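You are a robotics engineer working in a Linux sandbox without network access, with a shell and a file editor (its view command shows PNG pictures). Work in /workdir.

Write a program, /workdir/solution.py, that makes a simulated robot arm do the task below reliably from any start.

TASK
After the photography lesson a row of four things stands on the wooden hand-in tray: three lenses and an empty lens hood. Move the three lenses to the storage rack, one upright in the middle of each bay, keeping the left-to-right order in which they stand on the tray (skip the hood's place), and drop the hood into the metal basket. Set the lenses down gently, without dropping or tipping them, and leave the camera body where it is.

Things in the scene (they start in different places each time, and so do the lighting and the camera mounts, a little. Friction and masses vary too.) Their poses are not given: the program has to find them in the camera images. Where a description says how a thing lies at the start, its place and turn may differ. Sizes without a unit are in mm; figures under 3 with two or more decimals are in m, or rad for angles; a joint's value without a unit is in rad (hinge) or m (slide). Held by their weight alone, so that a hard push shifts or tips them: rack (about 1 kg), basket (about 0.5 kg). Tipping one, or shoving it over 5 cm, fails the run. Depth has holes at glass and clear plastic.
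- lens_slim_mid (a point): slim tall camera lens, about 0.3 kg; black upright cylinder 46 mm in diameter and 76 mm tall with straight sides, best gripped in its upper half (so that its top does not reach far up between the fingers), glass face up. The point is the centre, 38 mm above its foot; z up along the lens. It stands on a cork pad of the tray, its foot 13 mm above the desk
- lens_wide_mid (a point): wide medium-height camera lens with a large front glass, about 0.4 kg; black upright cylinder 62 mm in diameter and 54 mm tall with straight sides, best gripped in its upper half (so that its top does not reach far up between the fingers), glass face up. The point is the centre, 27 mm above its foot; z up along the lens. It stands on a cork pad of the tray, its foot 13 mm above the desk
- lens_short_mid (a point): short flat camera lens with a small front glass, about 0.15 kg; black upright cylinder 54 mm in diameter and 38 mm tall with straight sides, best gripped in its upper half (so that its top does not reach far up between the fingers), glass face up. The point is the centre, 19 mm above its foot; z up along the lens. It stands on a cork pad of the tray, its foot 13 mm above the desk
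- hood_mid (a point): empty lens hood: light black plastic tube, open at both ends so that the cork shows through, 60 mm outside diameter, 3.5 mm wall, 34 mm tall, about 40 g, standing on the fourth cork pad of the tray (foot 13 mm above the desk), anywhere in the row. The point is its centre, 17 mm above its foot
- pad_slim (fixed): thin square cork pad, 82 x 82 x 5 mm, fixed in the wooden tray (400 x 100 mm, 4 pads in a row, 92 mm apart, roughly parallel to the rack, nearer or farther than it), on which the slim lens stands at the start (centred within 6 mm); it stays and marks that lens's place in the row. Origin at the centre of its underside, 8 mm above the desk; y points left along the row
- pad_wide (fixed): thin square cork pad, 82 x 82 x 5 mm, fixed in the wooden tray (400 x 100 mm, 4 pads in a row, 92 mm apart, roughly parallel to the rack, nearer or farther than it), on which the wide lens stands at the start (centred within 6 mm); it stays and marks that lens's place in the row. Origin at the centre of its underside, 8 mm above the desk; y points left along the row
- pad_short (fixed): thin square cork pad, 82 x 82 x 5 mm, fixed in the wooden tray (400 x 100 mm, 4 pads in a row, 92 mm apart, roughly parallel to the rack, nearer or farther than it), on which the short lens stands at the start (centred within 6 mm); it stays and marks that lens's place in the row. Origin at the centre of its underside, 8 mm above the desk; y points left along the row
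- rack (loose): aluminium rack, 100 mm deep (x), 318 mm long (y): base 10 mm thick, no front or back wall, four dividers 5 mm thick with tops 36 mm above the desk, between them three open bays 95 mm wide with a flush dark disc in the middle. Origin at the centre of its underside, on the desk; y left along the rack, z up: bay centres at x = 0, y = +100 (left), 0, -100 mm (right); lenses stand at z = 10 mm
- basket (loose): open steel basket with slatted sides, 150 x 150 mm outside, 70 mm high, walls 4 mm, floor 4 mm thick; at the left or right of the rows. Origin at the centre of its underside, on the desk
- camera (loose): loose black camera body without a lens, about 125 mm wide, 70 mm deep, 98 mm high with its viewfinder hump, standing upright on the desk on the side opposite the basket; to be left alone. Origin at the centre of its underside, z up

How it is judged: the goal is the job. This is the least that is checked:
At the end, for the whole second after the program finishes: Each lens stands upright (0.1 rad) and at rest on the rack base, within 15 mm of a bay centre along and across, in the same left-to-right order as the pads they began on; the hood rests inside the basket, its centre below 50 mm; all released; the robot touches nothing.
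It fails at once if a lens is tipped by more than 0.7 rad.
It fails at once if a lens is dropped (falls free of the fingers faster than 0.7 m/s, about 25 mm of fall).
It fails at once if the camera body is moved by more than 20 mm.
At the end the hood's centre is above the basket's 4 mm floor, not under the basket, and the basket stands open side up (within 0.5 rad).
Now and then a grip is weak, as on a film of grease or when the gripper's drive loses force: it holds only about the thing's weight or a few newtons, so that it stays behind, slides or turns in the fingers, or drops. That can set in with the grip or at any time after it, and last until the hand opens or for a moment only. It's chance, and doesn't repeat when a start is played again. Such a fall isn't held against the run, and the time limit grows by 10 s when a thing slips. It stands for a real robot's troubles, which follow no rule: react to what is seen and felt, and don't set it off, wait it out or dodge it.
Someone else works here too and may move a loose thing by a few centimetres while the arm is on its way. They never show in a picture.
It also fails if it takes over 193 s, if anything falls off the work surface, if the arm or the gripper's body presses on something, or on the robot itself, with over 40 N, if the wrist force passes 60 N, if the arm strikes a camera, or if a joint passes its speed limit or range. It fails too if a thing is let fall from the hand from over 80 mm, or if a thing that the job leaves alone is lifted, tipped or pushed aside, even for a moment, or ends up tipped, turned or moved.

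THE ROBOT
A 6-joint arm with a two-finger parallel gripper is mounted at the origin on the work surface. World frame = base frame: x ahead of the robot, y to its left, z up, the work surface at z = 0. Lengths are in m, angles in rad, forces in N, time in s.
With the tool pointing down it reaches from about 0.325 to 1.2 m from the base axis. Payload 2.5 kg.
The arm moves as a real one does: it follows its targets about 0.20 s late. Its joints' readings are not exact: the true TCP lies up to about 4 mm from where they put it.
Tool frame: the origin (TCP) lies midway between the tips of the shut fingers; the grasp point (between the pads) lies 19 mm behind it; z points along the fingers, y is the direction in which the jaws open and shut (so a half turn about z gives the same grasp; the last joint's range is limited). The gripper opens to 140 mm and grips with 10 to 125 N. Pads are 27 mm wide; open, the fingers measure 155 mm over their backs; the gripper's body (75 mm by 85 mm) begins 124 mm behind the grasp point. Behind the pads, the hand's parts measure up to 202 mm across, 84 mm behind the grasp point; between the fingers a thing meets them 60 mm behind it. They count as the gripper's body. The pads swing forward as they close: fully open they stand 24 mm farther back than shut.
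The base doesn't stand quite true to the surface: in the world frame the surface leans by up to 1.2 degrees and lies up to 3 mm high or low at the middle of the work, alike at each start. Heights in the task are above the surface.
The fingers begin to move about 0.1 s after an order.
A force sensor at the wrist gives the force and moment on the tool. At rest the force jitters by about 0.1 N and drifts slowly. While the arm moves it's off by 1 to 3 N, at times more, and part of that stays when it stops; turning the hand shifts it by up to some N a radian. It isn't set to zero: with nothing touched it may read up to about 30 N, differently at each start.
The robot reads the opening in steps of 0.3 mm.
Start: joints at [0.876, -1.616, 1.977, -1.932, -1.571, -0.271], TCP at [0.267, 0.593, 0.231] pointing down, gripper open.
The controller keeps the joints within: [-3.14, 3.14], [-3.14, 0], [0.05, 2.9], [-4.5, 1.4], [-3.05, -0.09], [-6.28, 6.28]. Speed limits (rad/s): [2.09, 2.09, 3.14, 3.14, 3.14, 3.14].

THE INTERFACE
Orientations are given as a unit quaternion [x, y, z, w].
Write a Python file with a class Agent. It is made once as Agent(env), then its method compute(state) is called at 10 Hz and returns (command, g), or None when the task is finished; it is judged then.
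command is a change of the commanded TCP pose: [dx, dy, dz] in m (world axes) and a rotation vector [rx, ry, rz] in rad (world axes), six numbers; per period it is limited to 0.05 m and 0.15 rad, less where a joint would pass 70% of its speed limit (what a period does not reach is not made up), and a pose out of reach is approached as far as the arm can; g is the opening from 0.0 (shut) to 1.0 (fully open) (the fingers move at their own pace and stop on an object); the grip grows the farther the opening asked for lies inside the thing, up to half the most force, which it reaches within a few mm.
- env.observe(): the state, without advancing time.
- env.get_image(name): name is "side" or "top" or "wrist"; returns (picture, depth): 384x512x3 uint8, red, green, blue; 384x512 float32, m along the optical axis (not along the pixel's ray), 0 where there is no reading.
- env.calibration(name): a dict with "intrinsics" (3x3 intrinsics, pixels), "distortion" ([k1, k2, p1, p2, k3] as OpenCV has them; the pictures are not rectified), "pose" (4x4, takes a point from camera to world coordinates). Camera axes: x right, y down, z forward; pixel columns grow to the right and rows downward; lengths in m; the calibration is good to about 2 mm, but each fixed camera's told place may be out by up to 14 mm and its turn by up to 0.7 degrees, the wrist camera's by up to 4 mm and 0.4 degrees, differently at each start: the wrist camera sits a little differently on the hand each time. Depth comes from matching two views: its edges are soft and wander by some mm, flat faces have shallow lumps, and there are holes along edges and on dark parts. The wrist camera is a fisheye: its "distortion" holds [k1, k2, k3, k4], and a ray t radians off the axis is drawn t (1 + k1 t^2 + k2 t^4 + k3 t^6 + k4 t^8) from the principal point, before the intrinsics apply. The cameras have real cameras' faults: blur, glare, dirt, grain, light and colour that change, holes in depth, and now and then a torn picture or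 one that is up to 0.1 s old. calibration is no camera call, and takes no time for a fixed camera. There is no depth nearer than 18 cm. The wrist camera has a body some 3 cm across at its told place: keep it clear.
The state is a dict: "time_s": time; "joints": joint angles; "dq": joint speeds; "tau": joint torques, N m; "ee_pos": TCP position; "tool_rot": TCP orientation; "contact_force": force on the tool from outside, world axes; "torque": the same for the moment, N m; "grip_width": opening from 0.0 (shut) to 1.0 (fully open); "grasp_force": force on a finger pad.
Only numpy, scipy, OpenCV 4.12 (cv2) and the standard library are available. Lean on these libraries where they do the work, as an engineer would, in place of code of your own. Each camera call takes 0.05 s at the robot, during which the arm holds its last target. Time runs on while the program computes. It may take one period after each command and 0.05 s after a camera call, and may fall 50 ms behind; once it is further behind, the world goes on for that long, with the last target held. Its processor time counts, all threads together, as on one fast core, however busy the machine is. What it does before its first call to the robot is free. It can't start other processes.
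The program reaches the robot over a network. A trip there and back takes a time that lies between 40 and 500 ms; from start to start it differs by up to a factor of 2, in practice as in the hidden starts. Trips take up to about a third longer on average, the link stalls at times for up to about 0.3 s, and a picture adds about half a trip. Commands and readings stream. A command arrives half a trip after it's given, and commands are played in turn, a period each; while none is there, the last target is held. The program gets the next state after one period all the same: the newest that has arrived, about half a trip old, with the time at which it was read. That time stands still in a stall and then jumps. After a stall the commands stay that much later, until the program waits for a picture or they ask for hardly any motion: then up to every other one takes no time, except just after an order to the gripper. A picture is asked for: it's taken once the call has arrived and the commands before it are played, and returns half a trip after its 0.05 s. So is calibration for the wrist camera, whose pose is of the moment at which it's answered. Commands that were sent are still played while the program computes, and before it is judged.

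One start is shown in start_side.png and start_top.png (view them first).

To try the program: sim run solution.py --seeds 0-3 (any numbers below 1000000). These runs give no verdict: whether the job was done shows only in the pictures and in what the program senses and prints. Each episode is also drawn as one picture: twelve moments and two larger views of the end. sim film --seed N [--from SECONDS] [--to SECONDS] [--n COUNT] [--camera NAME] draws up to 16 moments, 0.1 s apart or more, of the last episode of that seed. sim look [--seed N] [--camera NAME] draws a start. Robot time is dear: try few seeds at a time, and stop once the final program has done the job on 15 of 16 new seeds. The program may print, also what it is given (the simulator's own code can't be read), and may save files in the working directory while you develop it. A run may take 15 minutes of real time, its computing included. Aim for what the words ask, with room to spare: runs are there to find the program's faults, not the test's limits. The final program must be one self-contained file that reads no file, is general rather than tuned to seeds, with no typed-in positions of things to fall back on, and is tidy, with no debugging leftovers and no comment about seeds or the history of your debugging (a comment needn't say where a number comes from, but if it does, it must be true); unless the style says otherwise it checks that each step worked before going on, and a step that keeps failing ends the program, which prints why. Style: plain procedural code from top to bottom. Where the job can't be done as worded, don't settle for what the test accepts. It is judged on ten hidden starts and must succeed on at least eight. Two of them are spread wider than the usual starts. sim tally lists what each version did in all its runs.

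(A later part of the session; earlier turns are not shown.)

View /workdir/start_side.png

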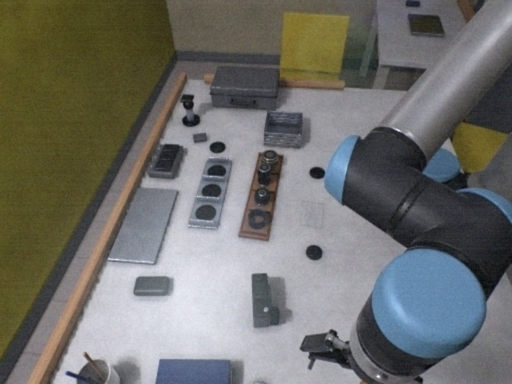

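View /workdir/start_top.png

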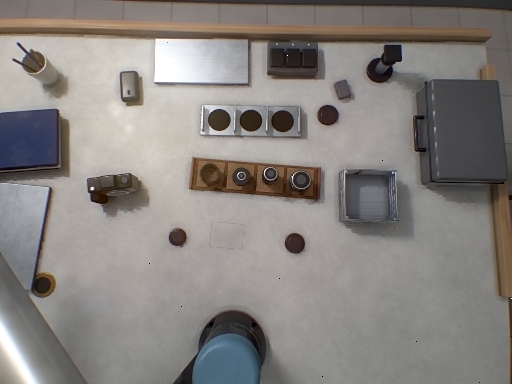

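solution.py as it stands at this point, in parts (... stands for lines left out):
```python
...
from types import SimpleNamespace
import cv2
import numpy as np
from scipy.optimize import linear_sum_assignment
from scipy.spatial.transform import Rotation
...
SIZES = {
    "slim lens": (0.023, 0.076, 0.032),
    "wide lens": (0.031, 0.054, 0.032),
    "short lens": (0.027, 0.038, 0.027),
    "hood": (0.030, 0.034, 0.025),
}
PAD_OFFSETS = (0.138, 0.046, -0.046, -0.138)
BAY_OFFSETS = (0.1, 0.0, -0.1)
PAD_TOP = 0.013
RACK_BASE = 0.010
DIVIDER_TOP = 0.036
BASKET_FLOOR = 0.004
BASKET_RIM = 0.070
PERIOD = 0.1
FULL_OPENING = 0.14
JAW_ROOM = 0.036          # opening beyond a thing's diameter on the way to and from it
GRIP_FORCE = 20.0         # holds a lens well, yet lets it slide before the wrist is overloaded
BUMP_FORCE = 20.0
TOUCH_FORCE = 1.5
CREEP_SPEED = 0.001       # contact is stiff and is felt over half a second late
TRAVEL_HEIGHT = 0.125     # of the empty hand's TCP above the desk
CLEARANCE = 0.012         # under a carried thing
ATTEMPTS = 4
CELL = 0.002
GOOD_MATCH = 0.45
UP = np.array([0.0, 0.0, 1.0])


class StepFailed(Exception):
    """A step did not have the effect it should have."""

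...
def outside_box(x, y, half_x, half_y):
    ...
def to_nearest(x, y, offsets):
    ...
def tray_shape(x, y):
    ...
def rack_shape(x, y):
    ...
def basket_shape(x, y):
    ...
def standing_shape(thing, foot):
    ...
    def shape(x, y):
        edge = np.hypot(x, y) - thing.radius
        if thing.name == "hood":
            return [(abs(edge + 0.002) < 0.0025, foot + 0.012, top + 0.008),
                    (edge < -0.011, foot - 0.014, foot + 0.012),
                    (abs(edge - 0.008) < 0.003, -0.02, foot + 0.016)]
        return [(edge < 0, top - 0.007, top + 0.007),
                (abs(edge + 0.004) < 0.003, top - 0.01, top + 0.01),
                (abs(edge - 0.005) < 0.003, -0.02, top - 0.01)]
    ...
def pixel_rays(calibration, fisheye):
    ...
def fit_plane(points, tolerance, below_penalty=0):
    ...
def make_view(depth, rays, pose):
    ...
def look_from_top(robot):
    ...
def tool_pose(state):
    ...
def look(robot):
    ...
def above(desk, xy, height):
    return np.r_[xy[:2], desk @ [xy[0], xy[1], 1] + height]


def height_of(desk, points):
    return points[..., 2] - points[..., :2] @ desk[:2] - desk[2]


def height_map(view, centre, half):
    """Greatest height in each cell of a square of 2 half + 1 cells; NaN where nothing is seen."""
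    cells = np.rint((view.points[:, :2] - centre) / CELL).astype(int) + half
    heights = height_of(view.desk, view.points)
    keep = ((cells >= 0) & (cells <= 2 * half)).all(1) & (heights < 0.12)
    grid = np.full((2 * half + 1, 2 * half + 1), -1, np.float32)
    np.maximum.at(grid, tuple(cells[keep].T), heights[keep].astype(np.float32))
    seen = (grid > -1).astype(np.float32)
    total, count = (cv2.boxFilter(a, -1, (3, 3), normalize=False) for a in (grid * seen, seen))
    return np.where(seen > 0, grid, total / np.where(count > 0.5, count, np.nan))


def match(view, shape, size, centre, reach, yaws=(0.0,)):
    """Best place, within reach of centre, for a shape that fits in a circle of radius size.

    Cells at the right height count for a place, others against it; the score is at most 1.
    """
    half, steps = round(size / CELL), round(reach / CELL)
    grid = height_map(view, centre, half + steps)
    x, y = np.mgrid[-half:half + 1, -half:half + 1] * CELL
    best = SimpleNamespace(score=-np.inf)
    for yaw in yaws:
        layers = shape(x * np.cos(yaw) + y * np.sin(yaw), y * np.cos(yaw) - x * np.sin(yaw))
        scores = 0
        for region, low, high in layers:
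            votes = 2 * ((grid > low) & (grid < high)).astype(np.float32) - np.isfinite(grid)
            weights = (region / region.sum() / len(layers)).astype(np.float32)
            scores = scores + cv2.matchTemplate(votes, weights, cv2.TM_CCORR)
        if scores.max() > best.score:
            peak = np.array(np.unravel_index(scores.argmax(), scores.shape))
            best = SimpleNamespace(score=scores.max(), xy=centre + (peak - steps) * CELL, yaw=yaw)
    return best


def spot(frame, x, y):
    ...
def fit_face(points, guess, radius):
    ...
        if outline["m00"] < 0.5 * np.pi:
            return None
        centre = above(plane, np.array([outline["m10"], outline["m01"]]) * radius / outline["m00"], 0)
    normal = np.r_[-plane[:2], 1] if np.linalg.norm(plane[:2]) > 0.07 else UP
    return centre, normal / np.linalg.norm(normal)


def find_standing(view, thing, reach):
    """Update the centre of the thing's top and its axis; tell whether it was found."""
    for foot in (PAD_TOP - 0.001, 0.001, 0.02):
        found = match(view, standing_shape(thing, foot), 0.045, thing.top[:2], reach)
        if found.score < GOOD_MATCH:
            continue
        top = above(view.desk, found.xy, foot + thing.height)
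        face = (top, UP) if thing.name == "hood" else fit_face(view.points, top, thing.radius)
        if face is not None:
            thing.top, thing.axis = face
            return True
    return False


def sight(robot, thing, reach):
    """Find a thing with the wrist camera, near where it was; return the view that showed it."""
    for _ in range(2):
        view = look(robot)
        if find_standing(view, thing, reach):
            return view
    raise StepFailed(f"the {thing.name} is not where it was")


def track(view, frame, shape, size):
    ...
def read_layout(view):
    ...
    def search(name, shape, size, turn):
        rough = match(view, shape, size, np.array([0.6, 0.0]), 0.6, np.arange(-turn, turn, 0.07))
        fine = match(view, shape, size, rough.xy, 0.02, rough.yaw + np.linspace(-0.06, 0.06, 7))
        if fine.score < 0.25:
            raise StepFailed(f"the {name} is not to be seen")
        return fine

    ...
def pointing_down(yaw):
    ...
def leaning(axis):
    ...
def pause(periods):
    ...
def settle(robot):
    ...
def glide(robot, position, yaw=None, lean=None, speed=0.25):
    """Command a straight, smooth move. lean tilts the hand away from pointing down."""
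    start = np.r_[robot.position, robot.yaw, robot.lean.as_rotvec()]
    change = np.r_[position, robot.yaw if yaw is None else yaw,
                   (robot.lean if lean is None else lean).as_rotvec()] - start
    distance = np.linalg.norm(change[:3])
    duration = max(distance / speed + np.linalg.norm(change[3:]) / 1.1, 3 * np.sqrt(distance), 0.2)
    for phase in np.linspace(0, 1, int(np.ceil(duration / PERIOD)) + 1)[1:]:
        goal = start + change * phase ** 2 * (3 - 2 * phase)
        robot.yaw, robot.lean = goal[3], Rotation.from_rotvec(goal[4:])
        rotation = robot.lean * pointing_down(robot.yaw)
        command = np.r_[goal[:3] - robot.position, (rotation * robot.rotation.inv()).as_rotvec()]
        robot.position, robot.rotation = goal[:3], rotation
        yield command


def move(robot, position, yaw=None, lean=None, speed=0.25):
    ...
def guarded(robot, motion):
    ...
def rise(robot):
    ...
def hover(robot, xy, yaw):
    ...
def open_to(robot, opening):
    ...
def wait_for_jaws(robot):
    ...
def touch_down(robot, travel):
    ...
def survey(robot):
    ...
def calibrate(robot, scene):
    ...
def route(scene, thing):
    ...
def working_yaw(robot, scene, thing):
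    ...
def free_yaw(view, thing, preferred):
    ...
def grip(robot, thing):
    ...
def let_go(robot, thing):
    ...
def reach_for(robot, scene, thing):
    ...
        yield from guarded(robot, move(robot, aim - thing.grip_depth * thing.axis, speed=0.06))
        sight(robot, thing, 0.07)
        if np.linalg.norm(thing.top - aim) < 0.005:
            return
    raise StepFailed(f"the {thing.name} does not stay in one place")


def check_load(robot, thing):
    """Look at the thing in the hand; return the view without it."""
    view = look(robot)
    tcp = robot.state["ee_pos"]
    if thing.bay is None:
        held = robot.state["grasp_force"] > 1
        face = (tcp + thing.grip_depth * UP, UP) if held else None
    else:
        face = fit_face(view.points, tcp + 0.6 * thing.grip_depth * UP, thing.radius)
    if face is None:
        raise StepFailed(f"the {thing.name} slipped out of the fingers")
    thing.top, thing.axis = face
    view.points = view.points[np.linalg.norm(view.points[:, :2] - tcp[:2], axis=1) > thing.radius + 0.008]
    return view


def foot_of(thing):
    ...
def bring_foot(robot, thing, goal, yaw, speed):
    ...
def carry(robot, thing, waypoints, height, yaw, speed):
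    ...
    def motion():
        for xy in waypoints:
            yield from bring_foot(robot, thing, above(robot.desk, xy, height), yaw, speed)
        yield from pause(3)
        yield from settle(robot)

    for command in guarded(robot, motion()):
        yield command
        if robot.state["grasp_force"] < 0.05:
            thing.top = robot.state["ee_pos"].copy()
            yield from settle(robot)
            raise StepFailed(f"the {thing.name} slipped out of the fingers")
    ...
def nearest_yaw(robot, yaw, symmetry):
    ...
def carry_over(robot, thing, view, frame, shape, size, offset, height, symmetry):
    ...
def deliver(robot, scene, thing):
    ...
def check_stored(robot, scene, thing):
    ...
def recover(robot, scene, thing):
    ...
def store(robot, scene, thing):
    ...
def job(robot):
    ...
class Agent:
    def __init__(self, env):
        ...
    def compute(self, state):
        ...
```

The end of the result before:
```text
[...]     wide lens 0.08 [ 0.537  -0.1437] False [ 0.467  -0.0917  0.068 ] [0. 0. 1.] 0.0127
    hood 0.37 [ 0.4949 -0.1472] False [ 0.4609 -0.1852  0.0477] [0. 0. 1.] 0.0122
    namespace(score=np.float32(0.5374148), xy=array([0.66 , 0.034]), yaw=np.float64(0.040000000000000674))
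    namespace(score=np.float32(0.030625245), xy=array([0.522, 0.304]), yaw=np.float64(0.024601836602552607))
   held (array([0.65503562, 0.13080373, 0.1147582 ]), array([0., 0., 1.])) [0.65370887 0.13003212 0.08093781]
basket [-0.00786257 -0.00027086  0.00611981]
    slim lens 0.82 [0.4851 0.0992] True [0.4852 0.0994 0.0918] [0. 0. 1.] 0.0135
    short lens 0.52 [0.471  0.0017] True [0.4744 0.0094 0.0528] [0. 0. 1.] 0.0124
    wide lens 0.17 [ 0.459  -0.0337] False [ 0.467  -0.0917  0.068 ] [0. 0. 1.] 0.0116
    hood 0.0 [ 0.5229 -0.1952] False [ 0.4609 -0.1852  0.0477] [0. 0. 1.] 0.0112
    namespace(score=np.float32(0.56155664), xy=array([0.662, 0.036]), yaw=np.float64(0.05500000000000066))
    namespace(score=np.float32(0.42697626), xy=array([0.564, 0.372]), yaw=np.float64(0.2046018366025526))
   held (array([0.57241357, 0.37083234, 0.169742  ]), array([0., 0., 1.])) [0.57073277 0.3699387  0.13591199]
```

```bash
cd /workdir; python3 - <<'E'
s=open('solution.py').read()
s=s.replace("def height_map(view, centre, half):","def height_map(view, centre, half, cell):").replace("- centre) / CELL)","- centre) / cell)")
s=s.replace("yaws=(0.0,)):","yaws=(0.0,), cell=0.002):").replace("round(size / CELL), round(reach / CELL)","round(size / cell), round(reach / cell)").replace("half + steps)\n","half + steps, cell)\n").replace("half + 1] * CELL","half + 1] * cell").replace("steps) * CELL","steps) * cell").replace("CELL = 0.002\n","")
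s=s.replace("np.arange(-turn, turn, 0.07))","np.arange(-turn, turn, 0.07), 0.004)")
s=s.replace("""            return [(abs(edge + 0.002) < 0.0025, foot + 0.012, top + 0.008),
""","""            return [(abs(edge + 0.002) < 0.0025, foot + 0.012, top + 0.008),
                    (abs(edge + 0.002) < 0.0015, foot + 0.018, top + 0.008),
""")
open('solution.py','w').write(s)
E
cat > devtail.py <<'E'

import pickle as _pk, time as _t, os as _os
_Agent=Agent
_ev=[]
def _wrap(name,fmt):
    f=globals()[name]
    def g(*a,**k):
        r=f(*a,**k); _ev.append((_rb[0].state['time_s'],name,fmt(r,*a))); return r
    globals()[name]=g
_rb=[]
_mm=lambda v:np.round(np.array(v)*1e3,1).tolist()
_wrap('find_standing',lambda r,v,t,*a:(t.name,r,_mm(t.top),t.axis.round(2).tolist(),'foot',_mm(height_of(v.desk,foot_of(t)))))
_wrap('track',lambda r,v,f,*a:(r,_mm(f.xy),round(float(f.yaw),3)))
_wrap('check_load',lambda r,rb,t:(t.name,_mm(t.top-rb.state['ee_pos']),t.axis.round(2).tolist(),'foot',_mm(height_of(rb.desk,foot_of(t))),'F',round(rb.state['grasp_force'],1),round(rb.state['grip_width']*140,1)))
class _Env:
    def __init__(s,e): s.e=e; s.ims=[]; s.cal={}
    def observe(s): return s.e.observe()
    def calibration(s,n): s.cal[n]=s.e.calibration(n); return s.cal[n]
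    def get_image(s,n):
        r=s.e.get_image(n); s.ims.append((n,r[0],r[1],s.e.observe(),getattr(_rb[0],'mount',np.eye(4)).copy())); return r
class Agent(_Agent):
    def __init__(s,env):
        s.env=_Env(env); super().__init__(s.env); _rb[:]=[s.robot]; s.log=[]
        s.fn='data/r_%d.pkl'%(_t.time()*1e4%1e9); print(s.fn); s.f=open(s.fn,'wb')
    def compute(s,st):
        r=super().compute(st)
        g=s.commands; names=[]
        while g is not None and hasattr(g,'gi_yieldfrom'): names.append(g.__name__); g=g.gi_yieldfrom
        _pk.dump(((st,s.robot.position.copy(),s.robot.opening,'/'.join(names[1:])),s.env.ims,list(_ev),s.env.cal),s.f); s.f.flush()
        s.env.ims=[]; _ev.clear(); s.env.cal={}
        return r
E
cat > rl.py <<'E'
import pickle,sys,numpy as np
def load(fn):
    log,ims,ev,cal=[],[],[],{}
    f=open(fn,'rb')
    while True:
        try:a,b,c,d=pickle.load(f)
        except Exception:break
        log.append(a);ims+=b;ev+=c;cal.update(d)
    return log,ims,ev,cal
if __name__=='__main__':
    log,ims,ev,cal=load(sys.argv[1]);np.set_printoptions(precision=1,suppress=True,linewidth=200)
    if len(sys.argv)==2:
        for e in ev:print(round(e[0],1),e[1],*e[2])
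    else:
        f0=log[0][0]['contact_force']
        for s,p,o,n in log:
            if float(sys.argv[2])<=s['time_s']<=float(sys.argv[3]):print(round(s['time_s'],2),s['ee_pos']*1e3,round(p[2]*1e3,1),s['contact_force']-f0,round(o*1e3,1),round(s['grip_width']*140,1),round(s['grasp_force'],1),n)
E
cat > go.sh <<'E'
cat solution.py devtail.py > dev.py; sim run dev.py --seeds $1 | tee -a runs.txt
E
time bash go.sh 0-1
```

```text
seed 0: ran (14.68 s, 0.76 s of it while the program computed)
  peaks (forces smoothed over 0.04 s; joint_speed as a share of its limit): {'wrist_N': 0.78, 'joint_speed': 0.47}
  printed:
    data/r_170930997.pkl
    Stopped: the arm did not reach its target.
seed 1: ran (15.41 s, 0.68 s of it while the program computed)
  peaks (forces smoothed over 0.04 s; joint_speed as a share of its limit): {'wrist_N': 0.99, 'joint_speed': 0.48}
  printed:
    data/r_170930974.pkl
    Stopped: the arm did not reach its target.
seed 0 drawn, picture: /workdir/pics/film_5_0.png
seed 1 drawn, picture: /workdir/pics/film_5_1.png
2 run

real	0m23.220s
user	0m0.040s
sys	0m0.029s
```

```bash
cd /workdir; python3 rl.py data/r_170930997.pkl; python3 -c "
from rl import *
from scipy.spatial.transform import Rotation as R
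np.set_printoptions(precision=4,suppress=True,linewidth=200)
log,*_=load('data/r_170930997.pkl')
for s,p,o,n in log[::3]:
    j=R.from_quat(s['tool_rot']).apply([0,1,0]);print(round(s['time_s'],1),s['ee_pos']-p,round(np.arctan2(j[1],j[0]),3),s['dq'],n)"
```

```text
6.9 find_standing slim lens True [483.1, 91.8, 93.2] [0.0, 0.0, 1.0] foot 14.2
0.0 [-0.0009  0.002   0.0004] -0.424 [ 0.0002 -0.0003 -0.0004 -0.0002 -0.0007  0.0002] calibrate/hover/move/glide
2.9 [-0.0132  0.0296  0.0062] -0.424 [ 0.     -0.0005  0.0006 -0.0001  0.0005 -0.0002] calibrate/hover/move/glide
3.2 [-0.0359  0.0804  0.0169] -0.421 [-0.0544 -0.0383  0.0492 -0.0105 -0.0003 -0.0861] calibrate/hover/move/glide
3.6 [-0.0588  0.1319  0.0278] -0.403 [-0.1671 -0.1095  0.14   -0.0308 -0.0009 -0.2592] calibrate/hover/move/glide
3.8 [-0.0772  0.1738  0.0367] -0.367 [-0.3284 -0.1893  0.2379 -0.0475  0.     -0.4945] calibrate/hover/move/glide
4.2 [-0.0818  0.1852  0.0392] -0.303 [-0.491  -0.2177  0.2689 -0.0522 -0.0003 -0.711 ] calibrate/hover/move/glide
4.4 [-0.0812  0.1847  0.0391] -0.234 [-0.5958 -0.1785  0.2386 -0.0595 -0.0002 -0.839 ] calibrate/hover/move/glide
4.7 [-0.0735  0.1677  0.0354] -0.163 [-0.6291 -0.0936  0.174  -0.0804  0.0002 -0.872 ] calibrate/hover/move/glide
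5.0 [-0.0553  0.1266  0.0266] -0.092 [-0.5652  0.0126  0.0935 -0.1056 -0.0005 -0.784 ] calibrate/hover/move/glide
5.3 [-0.028   0.0646  0.0135] -0.029 [-0.4081  0.0798  0.0247 -0.1045  0.0004 -0.578 ] calibrate/hover/move/pause
5.6 [-0.0099  0.023   0.0048] 0.009 [-0.241   0.0746 -0.0008 -0.0735  0.0009 -0.3463] calibrate/hover/move/settle/pause
6.0 [-0.0007  0.0016  0.0003] 0.028 [-0.0312  0.0109 -0.0006 -0.0101 -0.     -0.0457] calibrate/hover/move/settle/pause
6.2 [-0.      0.0001  0.    ] 0.03 [-0.002   0.0003  0.0002  0.0002 -0.0003 -0.0023] calibrate/hover/move/glide
7.2 [ 0.0004  0.0001 -0.0001] 0.03 [-0.0003 -0.     -0.0007  0.0002 -0.0015 -0.0007] calibrate/hover/move/glide
7.5 [ 0.001   0.0002 -0.0003] 0.051 [-0.0008 -0.0019  0.0007 -0.     -0.0009 -0.2351] calibrate/hover/move/glide
7.8 [ 0.0016  0.0004 -0.0004] 0.19 [-0.0014 -0.0035  0.0016  0.0028  0.0004 -0.634 ] calibrate/hover/move/glide
8.0 [ 0.0022  0.0005 -0.0006] 0.426 [-0.0021 -0.0065  0.0028  0.0029 -0.0005 -1.0903] calibrate/hover/move/glide
8.3 [ 0.0024  0.0006 -0.0006] 0.817 [-0.0021 -0.0084  0.004   0.0038  0.0007 -1.4111] calibrate/hover/move/glide
8.7 [ 0.0024  0.0006 -0.0006] 1.26 [-0.0029 -0.0087  0.005   0.0041  0.0012 -1.4685] calibrate/hover/move/glide
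9.0 [ 0.0024  0.0006 -0.0006] 1.652 [-0.003  -0.009   0.0044  0.0042  0.0007 -1.4311] calibrate/hover/move/glide
9.3 [ 0.002   0.0005 -0.0005] 2.095 [-0.0029 -0.0091  0.0044  0.0043 -0.0009 -1.4804] calibrate/hover/move/glide
9.6 [ 0.0013  0.0003 -0.0003] 2.537 [-0.0023 -0.0072  0.0042  0.0036 -0.     -1.2617] calibrate/hover/move/glide
9.8 [ 0.0007  0.0002 -0.0002] 2.785 [-0.002  -0.0052  0.0022  0.003  -0.0001 -1.0048] calibrate/hover/move/pause
10.2 [ 0.0001  0.0001 -0.    ] 3.054 [-0.0005 -0.0016  0.0006  0.0014  0.0002 -0.3837] calibrate/hover/move/settle/pause
10.4 [ 0.  0. -0.] 3.101 [-0.0001 -0.0007  0.0003  0.0011  0.0002 -0.0473] calibrate/hover/move/settle/pause
10.7 [0. 0. 0.] 3.106 [ 0.     -0.0006  0.0003  0.0002 -0.0013 -0.004 ] calibrate/hover/move/settle/pause
11.1 [0. 0. 0.] 3.106 [0.0001 0.0002 0.0005 0.     0.0001 0.0003] calibrate/hover/move/settle/pause
11.4 [0. 0. 0.] 3.106 [ 0.      0.0003  0.0003 -0.0003  0.0003  0.0002] calibrate/hover/move/settle/pause
11.7 [-0.  0. -0.] 3.106 [-0.0002 -0.0002  0.0003 -0.0009  0.0004 -0.0004] calibrate/hover/move/settle/pause
12.0 [0. 0. 0.] 3.106 [-0.0001 -0.      0.0004 -0.001  -0.0013  0.0001] calibrate/hover/move/settle/pause
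12.2 [0. 0. 0.] 3.106 [-0.0004  0.0002  0.0002 -0.0001 -0.0002  0.0005] calibrate/hover/move/settle/pause
12.6 [ 0. -0.  0.] 3.106 [ 0.0006 -0.0004  0.0001  0.0001 -0.0003 -0.0002] calibrate/hover/move/settle/pause
12.8 [0. 0. 0.] 3.106 [-0.     -0.0002  0.0002 -0.0002 -0.0003  0.0002] calibrate/hover/move/settle/pause
```

```bash
cd /workdir; sed -i 's|np.linalg.norm(change\[3:\]) / 1.1|np.linalg.norm(change[3:]) / 0.95|' solution.py; time bash go.sh 0-1 | tee last.txt; for f in $(grep -o 'data/r_.*pkl' last.txt); do python3 rl.py $f; done
```

```text
seed 0: ran (113.09 s, 1.64 s of it while the program computed)
  peaks (forces smoothed over 0.04 s; joint_speed as a share of its limit): {'wrist_N': 11.15, 'joint_speed': 0.44}
  printed:
    data/r_172425175.pkl
    The slim lens is in place, 1.2 mm from the middle.
    The short lens is in place, 1.4 mm from the middle.
    The wide lens is in place, 2.1 mm from the middle.
    The hood is in place, 6.0 mm from the middle.
    Done.
seed 1: ran (108.55 s, 1.55 s of it while the program computed)
  peaks (forces smoothed over 0.04 s; joint_speed as a share of its limit): {'wrist_N': 9.25, 'joint_speed': 0.44}
  printed:
    data/r_172425206.pkl
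    The wide lens is in place, 1.4 mm from the middle.
    The slim lens is in place, 2.6 mm from the middle.
    The hood is in place, 4.4 mm from the middle.
    The short lens is in place, 2.9 mm from the middle.
    Done.
seed 0 drawn, picture: /workdir/pics/film_7_0.png
seed 1 drawn, picture: /workdir/pics/film_7_1.png
2 run
6.8 find_standing slim lens True [482.8, 91.6, 93.2] [0.0, 0.0, 1.0] foot 14.2
11.7 find_standing slim lens True [485.3, 94.9, 93.0] [0.0, 0.0, 1.0] foot 13.9
13.1 find_standing slim lens True [483.3, 94.0, 93.2] [0.0, 0.0, 1.0] foot 14.0
14.8 find_standing slim lens True [482.9, 94.1, 93.0] [0.0, 0.0, 1.0] foot 14.0
17.0 find_standing slim lens True [482.1, 94.7, 92.8] [0.0, 0.0, 1.0] foot 14.1
22.0 check_load slim lens [0.6, -0.9, 31.5] [0.0, 0.0, 1.0] foot 47.2 F 15.1 43.6
25.2 check_load slim lens [-0.1, -0.7, 31.5] [0.0, 0.0, 1.0] foot 50.0 F 15.1 43.6
25.2 track True [658.3, 32.1] 0.06
27.8 check_load slim lens [0.3, -0.7, 31.6] [0.0, 0.0, 1.0] foot 13.2 F 15.1 43.6
34.0 find_standing slim lens True [652.7, 133.1, 86.6] [0.0, 0.0, 1.0] foot 11.1
34.0 track True [658.3, 32.1] 0.06
37.1 find_standing short lens True [468.2, -2.7, 54.7] [0.0, 0.0, 1.0] foot 13.4
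39.2 find_standing short lens True [468.4, -2.8, 54.3] [0.0, 0.0, 1.0] foot 13.3
41.3 find_standing short lens True [468.6, -2.6, 53.9] [0.0, 0.0, 1.0] foot 13.3
47.4 check_load short lens [-0.1, -0.5, 26.2] [0.0, 0.0, 1.0] foot 47.0 F 36.9 50.3
50.7 check_load short lens [-0.2, -0.7, 26.1] [0.0, 0.0, 1.0] foot 49.9 F 36.9 50.3
50.7 track True [658.3, 32.1] 0.045
53.3 check_load short lens [0.2, -0.8, 26.1] [0.0, 0.0, 1.0] foot 13.3 F 36.9 50.3
60.3 find_standing short lens True [657.7, 33.4, 47.4] [0.0, 0.0, 1.0] foot 10.2
60.3 track True [658.3, 32.1] 0.045
66.2 find_standing wide lens True [462.0, -95.3, 71.4] [0.0, 0.0, 1.0] foot 14.2
68.3 find_standing wide lens True [463.3, -95.4, 71.2] [0.0, 0.0, 1.0] foot 14.3
70.5 find_standing wide lens True [462.9, -95.4, 70.9] [0.0, 0.0, 1.0] foot 14.1
75.2 check_load wide lens [0.2, 1.0, 31.4] [0.0, 0.0, 1.0] foot 47.3 F 15.9 59.5
78.8 check_load wide lens [-0.2, 1.1, 31.3] [0.0, 0.0, 1.0] foot 47.0 F 15.9 59.5
78.8 track True [660.3, 28.1] 0.06
81.3 check_load wide lens [-0.1, 1.3, 31.4] [0.0, 0.0, 1.0] foot 13.3 F 15.9 59.5
87.6 find_standing wide lens True [667.7, -73.3, 63.9] [0.0, 0.0, 1.0] foot 10.9
87.6 track True [660.3, 28.1] 0.06
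90.6 find_standing hood True [453.9, -189.3, 49.0] [0.0, 0.0, 1.0] foot 12.0
93.2 find_standing hood True [455.9, -189.3, 48.7] [0.0, 0.0, 1.0] foot 12.0
95.3 find_standing hood True [455.9, -189.3, 48.5] [0.0, 0.0, 1.0] foot 12.0
100.7 check_load hood [0.0, 0.0, 25.0] [0.0, 0.0, 1.0] foot 81.8 F 19.1 57.8
105.7 check_load hood [0.0, 0.0, 25.0] [0.0, 0.0, 1.0] foot 79.3 F 19.1 57.8
105.7 track True [566.3, 370.1] 0.2
108.3 check_load hood [0.0, 0.0, 25.0] [0.0, 0.0, 1.0] foot 22.3 F 19.1 57.8
111.5 find_standing hood True [566.3, 366.1, 47.6] [0.0, 0.0, 1.0] foot 12.0
111.5 track True [566.3, 372.1] 0.245
6.5 find_standing wide lens True [595.2, 184.1, 67.2] [0.0, 0.0, 1.0] foot 14.3
12.4 find_standing wide lens True [603.9, 187.5, 67.1] [0.0, 0.0, 1.0] foot 14.2
13.9 find_standing wide lens True [599.5, 186.1, 67.3] [0.0, 0.0, 1.0] foot 14.2
15.9 find_standing wide lens True [599.4, 186.3, 67.1] [0.0, 0.0, 1.0] foot 14.1
18.1 find_standing wide lens True [598.9, 186.6, 67.2] [0.0, 0.0, 1.0] foot 14.2
23.1 check_load wide lens [1.4, -1.3, 31.7] [0.0, 0.0, 1.0] foot 47.3 F 16.1 59.5
26.3 check_load wide lens [1.5, -1.4, 31.7] [0.0, 0.0, 1.0] foot 46.7 F 16.1 59.5
26.3 track True [425.6, 116.6] -0.015
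28.8 check_load wide lens [1.3, -1.5, 31.7] [0.0, 0.0, 1.0] foot 13.1 F 16.1 59.5
34.7 find_standing wide lens True [426.3, 217.8, 68.1] [0.0, 0.0, 1.0] foot 11.4
34.7 track True [425.6, 116.6] -0.015
37.5 find_standing slim lens True [609.8, 98.7, 88.9] [0.0, 0.0, 1.0] foot 14.1
39.5 find_standing slim lens True [609.8, 98.5, 88.9] [0.0, 0.0, 1.0] foot 14.3
41.7 find_standing slim lens True [609.4, 98.8, 88.8] [0.0, 0.0, 1.0] foot 14.3
46.7 check_load slim lens [1.6, -1.4, 31.7] [0.0, 0.0, 1.0] foot 47.4 F 15.6 43.6
50.0 check_load slim lens [2.0, -1.3, 31.7] [0.0, 0.0, 1.0] foot 46.4 F 15.6 43.6
50.0 track True [423.6, 114.6] 0.0
52.3 check_load slim lens [1.4, -1.5, 31.7] [0.0, 0.0, 1.0] foot 13.0 F 15.6 43.6
57.8 find_standing slim lens True [421.7, 116.4, 90.2] [0.0, 0.0, 1.0] foot 11.5
57.8 track True [423.6, 114.6] -0.015
60.8 find_standing hood True [613.7, 2.8, 44.5] [0.0, 0.0, 1.0] foot 12.0
63.0 find_standing hood True [613.7, 2.8, 44.3] [0.0, 0.0, 1.0] foot 12.0
65.0 find_standing hood True [613.7, 2.8, 44.1] [0.0, 0.0, 1.0] foot 12.0
69.2 check_load hood [0.0, 0.0, 25.0] [0.0, 0.0, 1.0] foot 81.8 F 31.1 59.2
73.1 check_load hood [0.0, 0.0, 25.0] [0.0, 0.0, 1.0] foot 80.0 F 31.1 59.2
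73.1 track True [515.6, 396.6] 0.005
75.5 check_load hood [0.0, 0.0, 25.0] [0.0, 0.0, 1.0] foot 22.2 F 31.1 59.2
78.6 find_standing hood True [513.6, 394.7, 47.0] [0.0, 0.0, 1.0] foot 12.0
78.6 track True [515.6, 398.6] 0.005
85.3 find_standing short lens True [623.8, -84.0, 49.6] [0.0, 0.0, 1.0] foot 13.6
87.5 find_standing short lens True [623.8, -83.9, 49.5] [0.0, 0.0, 1.0] foot 13.6
89.4 find_standing short lens True [624.6, -84.3, 49.3] [0.0, 0.0, 1.0] foot 13.6
94.3 check_load short lens [-0.7, 1.6, 26.7] [0.0, 0.0, 1.0] foot 47.5 F 14.9 51.4
97.8 check_load short lens [-0.6, 1.8, 26.6] [0.0, 0.0, 1.0] foot 47.2 F 14.9 51.4
97.8 track True [425.6, 112.6] -0.015
100.2 check_load short lens [-0.7, 1.4, 26.7] [0.0, 0.0, 1.0] foot 13.2 F 14.9 51.4
107.0 find_standing short lens True [425.8, 10.3, 51.2] [0.0, 0.0, 1.0] foot 10.5
107.0 track True [425.6, 112.6] -0.015

real	2m40.559s
user	0m0.050s
sys	0m0.011s
```

View /workdir/pics/film_7_1.png

```bash
cd /workdir; python3 rl.py data/r_172425175.pkl 16 35 | sed 's|store/||' | awk 'NR%2'
```

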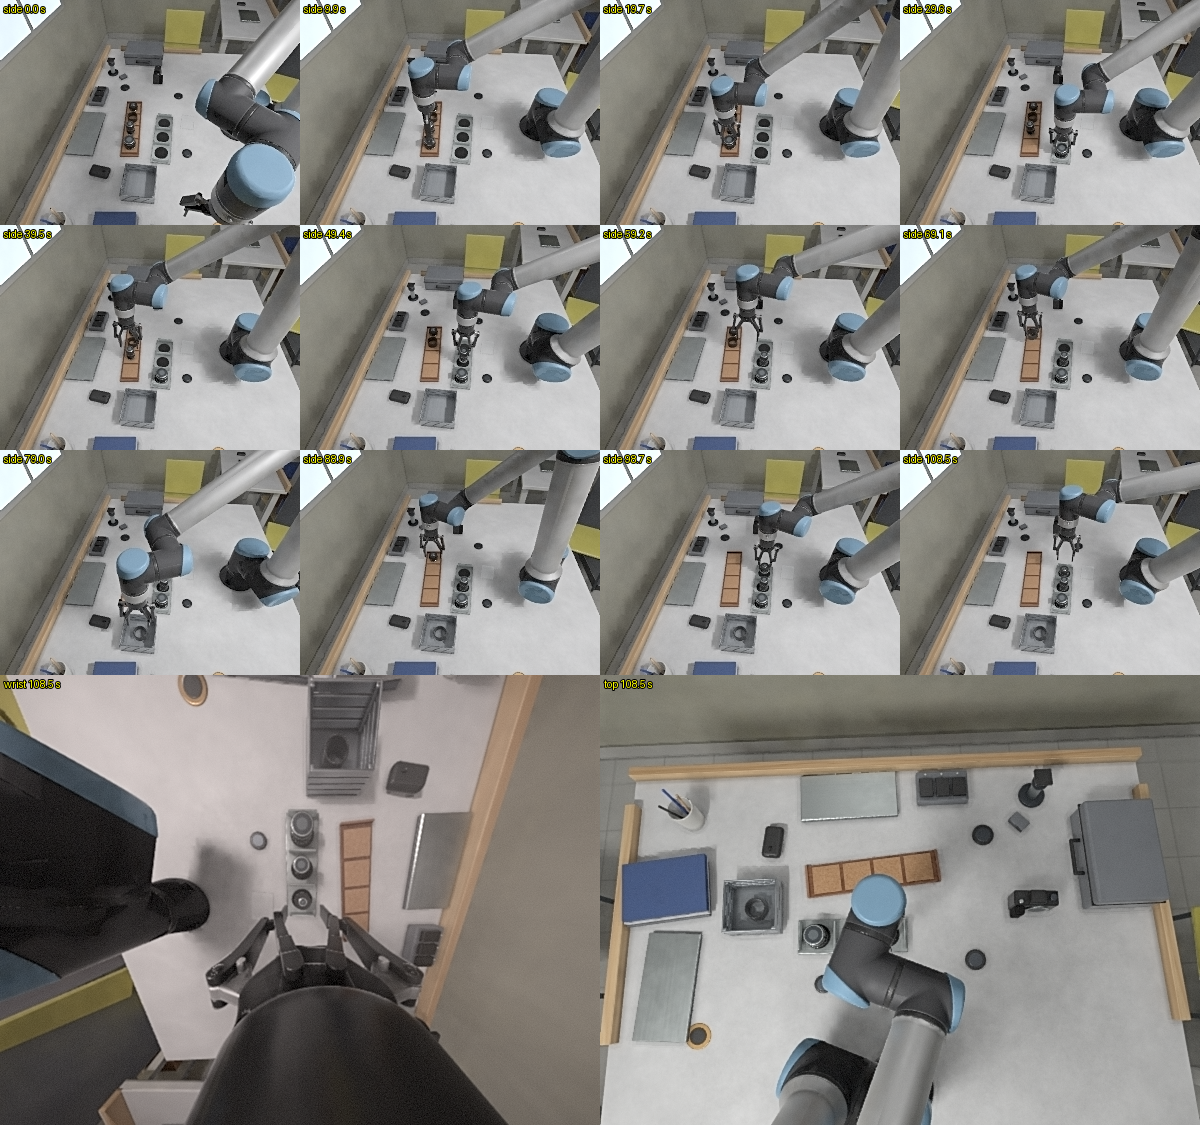

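```text
16.04 [482.9  94.1  67.9] 61.0 [ 0.5 -3.8 -0.3] 82.0 82.1 0.0 reach_for/guarded
16.23 [482.8  94.1  62.2] 61.0 [ 0.  -3.2 -0.3] 82.0 82.1 0.0 reach_for/guarded
16.4 [482.8  94.1  61.2] 61.0 [-0.5 -3.4  0. ] 74.5 82.1 0.0 grip/open_to/pause
17.23 [482.8  94.1  61. ] 61.0 [-0.2 -3.3  0.1] 59.5 82.1 0.0 grip/open_to/pause
17.38 [482.8  94.1  61. ] 61.0 [ 0.1 -3.2  0. ] 50.0 82.1 0.0 grip/open_to/pause
17.64 [482.9  94.1  61. ] 61.0 [-0.  -3.2 -0.2] 46.0 67.3 0.0 grip/open_to/pause
17.77 [482.8  94.1  61. ] 61.0 [-0.3 -3.2 -0.2] 44.0 59.5 0.0 grip/wait_for_jaws/pause
18.02 [482.9  94.1  61. ] 61.0 [ 0.  -3.1  0.1] 44.0 48.0 0.0 grip/wait_for_jaws/pause
18.18 [482.9  94.1  61. ] 61.0 [ 0.  -3.1 -0.2] 44.0 46.0 0.0 grip/wait_for_jaws/pause
18.38 [482.9  94.1  61.1] 61.0 [-0.3 -3.1  1.2] 44.0 44.2 4.7 grip/wait_for_jaws/pause
18.62 [482.9  94.1  61.1] 61.0 [-0.2 -3.2  0.9] 43.8 44.2 4.7 grip/open_to/pause
18.78 [482.9  94.1  61.1] 61.0 [-0.2 -3.1  1.2] 43.2 44.2 4.7 grip/open_to/pause
19.03 [482.9  94.1  61.1] 61.0 [-0.2 -3.3  1. ] 43.0 44.2 4.7 grip/wait_for_jaws/pause
19.24 [482.9  94.1  61.1] 61.0 [-0.9 -3.   2.7] 43.0 43.9 8.5 grip/wait_for_jaws/pause
19.38 [483.   94.1  61.1] 61.0 [-1.3 -3.2  3. ] 43.0 43.6 12.5 grip/wait_for_jaws/pause
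19.62 [483.   94.1  61.1] 61.0 [-1.3 -3.1  3.7] 43.0 43.6 15.3 grip/wait_for_jaws/pause
19.82 [483.   94.1  61.1] 61.0 [-1.4 -3.1  3.6] 43.0 43.6 15.3 grip/wait_for_jaws/pause
20.03 [483.   94.1  61.1] 69.8 [-1.2 -3.2  3.6] 43.0 43.6 15.3 deliver/carry
20.22 [483.   94.1  61.1] 86.1 [-1.3 -3.1  3.7] 43.0 43.6 15.3 deliver/carry
20.43 [482.9  94.1  61.2] 94.9 [-0.1 -3.2 -0.1] 43.0 43.6 15.1 deliver/carry
20.61 [482.5  94.2  64.5] 94.9 [ 0.4 -3.  -4. ] 43.0 43.6 15.1 deliver/carry
20.77 [482.6  94.1  74.6] 94.9 [-0.6 -3.5 -3.3] 43.0 43.6 15.1 deliver/carry
21.03 [482.8  94.1  90.7] 94.9 [-0.2 -3.  -2.8] 43.0 43.6 15.1 deliver/carry
21.2 [482.7  94.1  93.9] 94.9 [-0.1 -3.1 -2.7] 43.0 43.6 15.1 deliver/carry
21.44 [482.6  94.1  94.6] 94.9 [-0.2 -2.9 -2.8] 43.0 43.6 15.1 deliver/carry
22.15 [482.6  94.1  94.7] 94.9 [-0.3 -2.8 -3.1] 43.0 43.6 15.1 deliver/carry
22.37 [482.6  94.1  94.7] 94.9 [-0.  -2.6 -2.9] 43.0 43.6 15.1 deliver/carry
22.53 [483.8  94.6  94.7] 94.8 [ 0.1 -2.9 -3.1] 43.0 43.6 15.1 deliver/carry
22.7 [488.3  96.2  94.7] 94.8 [-0.7 -3.2 -3.1] 43.0 43.6 15.1 deliver/carry
22.96 [512.2 104.4  94.9] 94.8 [-1.3 -3.  -3.7] 43.0 43.6 15.1 deliver/carry
23.13 [534.6 112.3  94.9] 94.6 [ 0.2 -2.6 -2.8] 43.0 43.6 15.1 deliver/carry
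23.36 [560.5 121.5  94.8] 94.4 [ 0.5 -2.7 -3.3] 43.0 43.6 15.1 deliver/carry
23.58 [573.7 125.9  94.6] 94.2 [ 0.4 -3.1 -3.3] 43.0 43.6 15.1 deliver/carry
23.71 [580.2 126.6  94.5] 94.1 [-1.4 -3.5 -2.9] 43.0 43.6 15.1 deliver/carry
23.99 [608.2 127.6  94.4] 94.1 [-0.3 -3.4 -3.3] 43.0 43.6 15.1 deliver/carry
24.06 [616.3 127.9  94.3] 94.1 [-0.5 -2.9 -4.2] 43.0 43.6 15.1 deliver/carry
24.38 [646.8 128.8  94. ] 94.1 [ 0.5 -2.9 -3.1] 43.0 43.6 15.1 deliver/carry
24.58 [651.9 129.   93.8] 94.1 [ 0.1 -2.8 -3. ] 43.0 43.6 15.1 deliver/carry
25.45 [652.7 129.   93.8] 90.9 [-0.4 -2.8 -3.1] 43.0 43.6 15.1 deliver/carry
25.61 [652.7 129.   93.8] 83.0 [-0.4 -2.8 -3.1] 43.0 43.6 15.1 deliver/carry
25.78 [652.7 129.   93.8] 73.1 [-0.3 -2.7 -3. ] 43.0 43.6 15.1 deliver/carry
26.07 [652.7 129.4  89.9] 63.8 [-0.2 -3.3 -2.7] 43.0 43.6 15.1 deliver/carry
26.24 [652.7 129.7  87.3] 57.9 [-0.5 -3.4 -2.7] 43.0 43.6 15.1 deliver/carry
26.39 [652.8 130.1  82.9] 57.1 [ 0.2 -4.  -2.7] 43.0 43.6 15.1 deliver/carry
26.65 [652.6 131.3  71.1] 57.1 [-0.1 -2.8 -3.2] 43.0 43.6 15.1 deliver/carry
26.86 [652.5 132.1  62.5] 57.1 [-0.9 -3.3 -3.4] 43.0 43.6 15.1 deliver/carry
26.92 [652.5 132.3  60.7] 57.1 [-0.1 -2.9 -3.7] 43.0 43.6 15.1 deliver/carry
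27.27 [652.5 132.6  57. ] 57.0 [ 0.2 -2.9 -3.2] 43.0 43.6 15.1 deliver/touch_down
27.94 [652.5 132.6  56.8] 56.8 [ 0.2 -3.2 -3.3] 43.0 43.6 15.1 deliver/touch_down
28.12 [652.5 132.6  56.8] 56.6 [ 0.4 -2.9 -3.5] 43.0 43.6 15.1 deliver/touch_down
28.38 [652.5 132.6  56.7] 56.4 [ 0.3 -3.1 -3.2] 43.0 43.6 15.1 deliver/touch_down
28.42 [652.5 132.6  56.7] 56.2 [-0.  -2.9 -3. ] 43.0 43.6 15.1 deliver/touch_down
28.74 [652.5 132.6  56.4] 56.0 [ 0.2 -3.  -3.3] 43.0 43.6 15.1 deliver/touch_down
28.98 [652.5 132.7  56.3] 55.8 [ 0.4 -2.9 -3.2] 43.0 43.6 15.1 deliver/touch_down
29.17 [652.5 132.6  56. ] 55.6 [ 0.3 -3.2 -3.3] 43.0 43.6 15.1 deliver/touch_down
29.38 [652.5 132.6  55.8] 55.4 [ 0.3 -3.3 -3.4] 43.0 43.6 15.1 deliver/touch_down
29.57 [652.5 132.6  55.6] 55.2 [ 0.1 -3.2 -3.3] 43.0 43.6 15.1 deliver/touch_down
29.74 [652.5 132.6  55.4] 55.0 [ 0.4 -2.9 -3.3] 43.0 43.6 15.1 deliver/touch_down
29.96 [652.5 132.6  55.2] 54.8 [ 0.2 -2.9 -3.3] 43.0 43.6 15.1 deliver/touch_down
30.15 [652.5 132.6  55. ] 54.6 [-0.  -3.2 -3.1] 43.0 43.6 15.1 deliver/touch_down
30.38 [652.5 132.6  54.8] 54.4 [ 0.2 -3.  -3.6] 43.0 43.6 15.1 deliver/touch_down
30.57 [652.5 132.6  54.7] 54.6 [-0.1 -3.2 -1.7] 43.0 43.6 15.2 deliver/touch_down/glide
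30.77 [652.7 132.6  54.6] 54.9 [-0.6 -3.1  0.5] 44.8 43.6 15.4 let_go/open_to/pause
30.96 [652.8 132.6  54.6] 54.9 [-1.2 -3.2  3.8] 48.2 43.6 15.7 let_go/open_to/pause
31.13 [652.8 132.6  54.6] 54.9 [-0.4 -3.2  1.3] 53.5 43.6 15.5 let_go/open_to/pause
31.33 [652.8 132.6  54.8] 54.9 [ 0.9 -3.  -0.3] 60.5 44.8 0.2 let_go/open_to/pause
31.58 [652.8 132.6  54.9] 57.9 [ 0.3 -3.1 -0.1] 64.0 50.0 0.0 let_go/rise/move/glide
31.77 [652.8 132.6  54.9] 76.8 [ 0.3 -3.2  0.1] 64.0 56.6 0.0 let_go/rise/move/glide
31.82 [652.8 132.6  54.9] 102.3 [ 0.4 -3.1  0.1] 64.0 56.9 0.0 let_go/rise/move/glide
32.15 [652.7 132.6  56.4] 121.2 [ 0.1 -3.2  0.3] 64.0 63.9 0.0 let_go/rise/move/glide
32.37 [652.6 132.6  62.4] 124.2 [-0.3 -3.2 -0.4] 64.0 63.9 0.0 let_go/rise/move/pause
32.57 [652.8 132.6  81.2] 124.2 [-0.  -3.3  0. ] 64.0 63.9 0.0 let_go/rise/move/pause
32.78 [653.  132.6 106.3] 124.2 [-0.  -3.3  1. ] 64.0 63.9 0.0 let_go/rise/move/settle/pause
32.98 [653.  132.6 120.5] 124.2 [ 0.  -3.1  0.6] 64.0 63.9 0.0 let_go/rise/move/settle/pause
33.14 [652.9 132.6 123.5] 124.2 [ 0.3 -2.8 -0.2] 64.0 63.9 0.0 let_go/rise/move/settle/pause
33.39 [652.8 132.6 124.1] 124.2 [ 0.2 -2.8  0. ] 90.0 63.9 0.0 reach_for/hover/move/glide
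34.35 [652.8 132.6 124.2] 124.4 [ 0.4 -3.1 -0.1] 90.0 63.9 0.0 reach_for/hover/move/glide
34.53 [652.8 132.6 124.2] 124.7 [ 0.1 -3.2 -0.1] 90.0 63.9 0.0 reach_for/hover/move/glide
34.77 [651.2 131.4 124.2] 125.2 [ 0.4 -2.7  0. ] 90.0 89.9 0.0 reach_for/hover/move/glide
34.98 [643.1 125.5 124.3] 125.6 [ 0.  -3.1 -0.4] 90.0 89.9 0.0 reach_for/hover/move/glide
```

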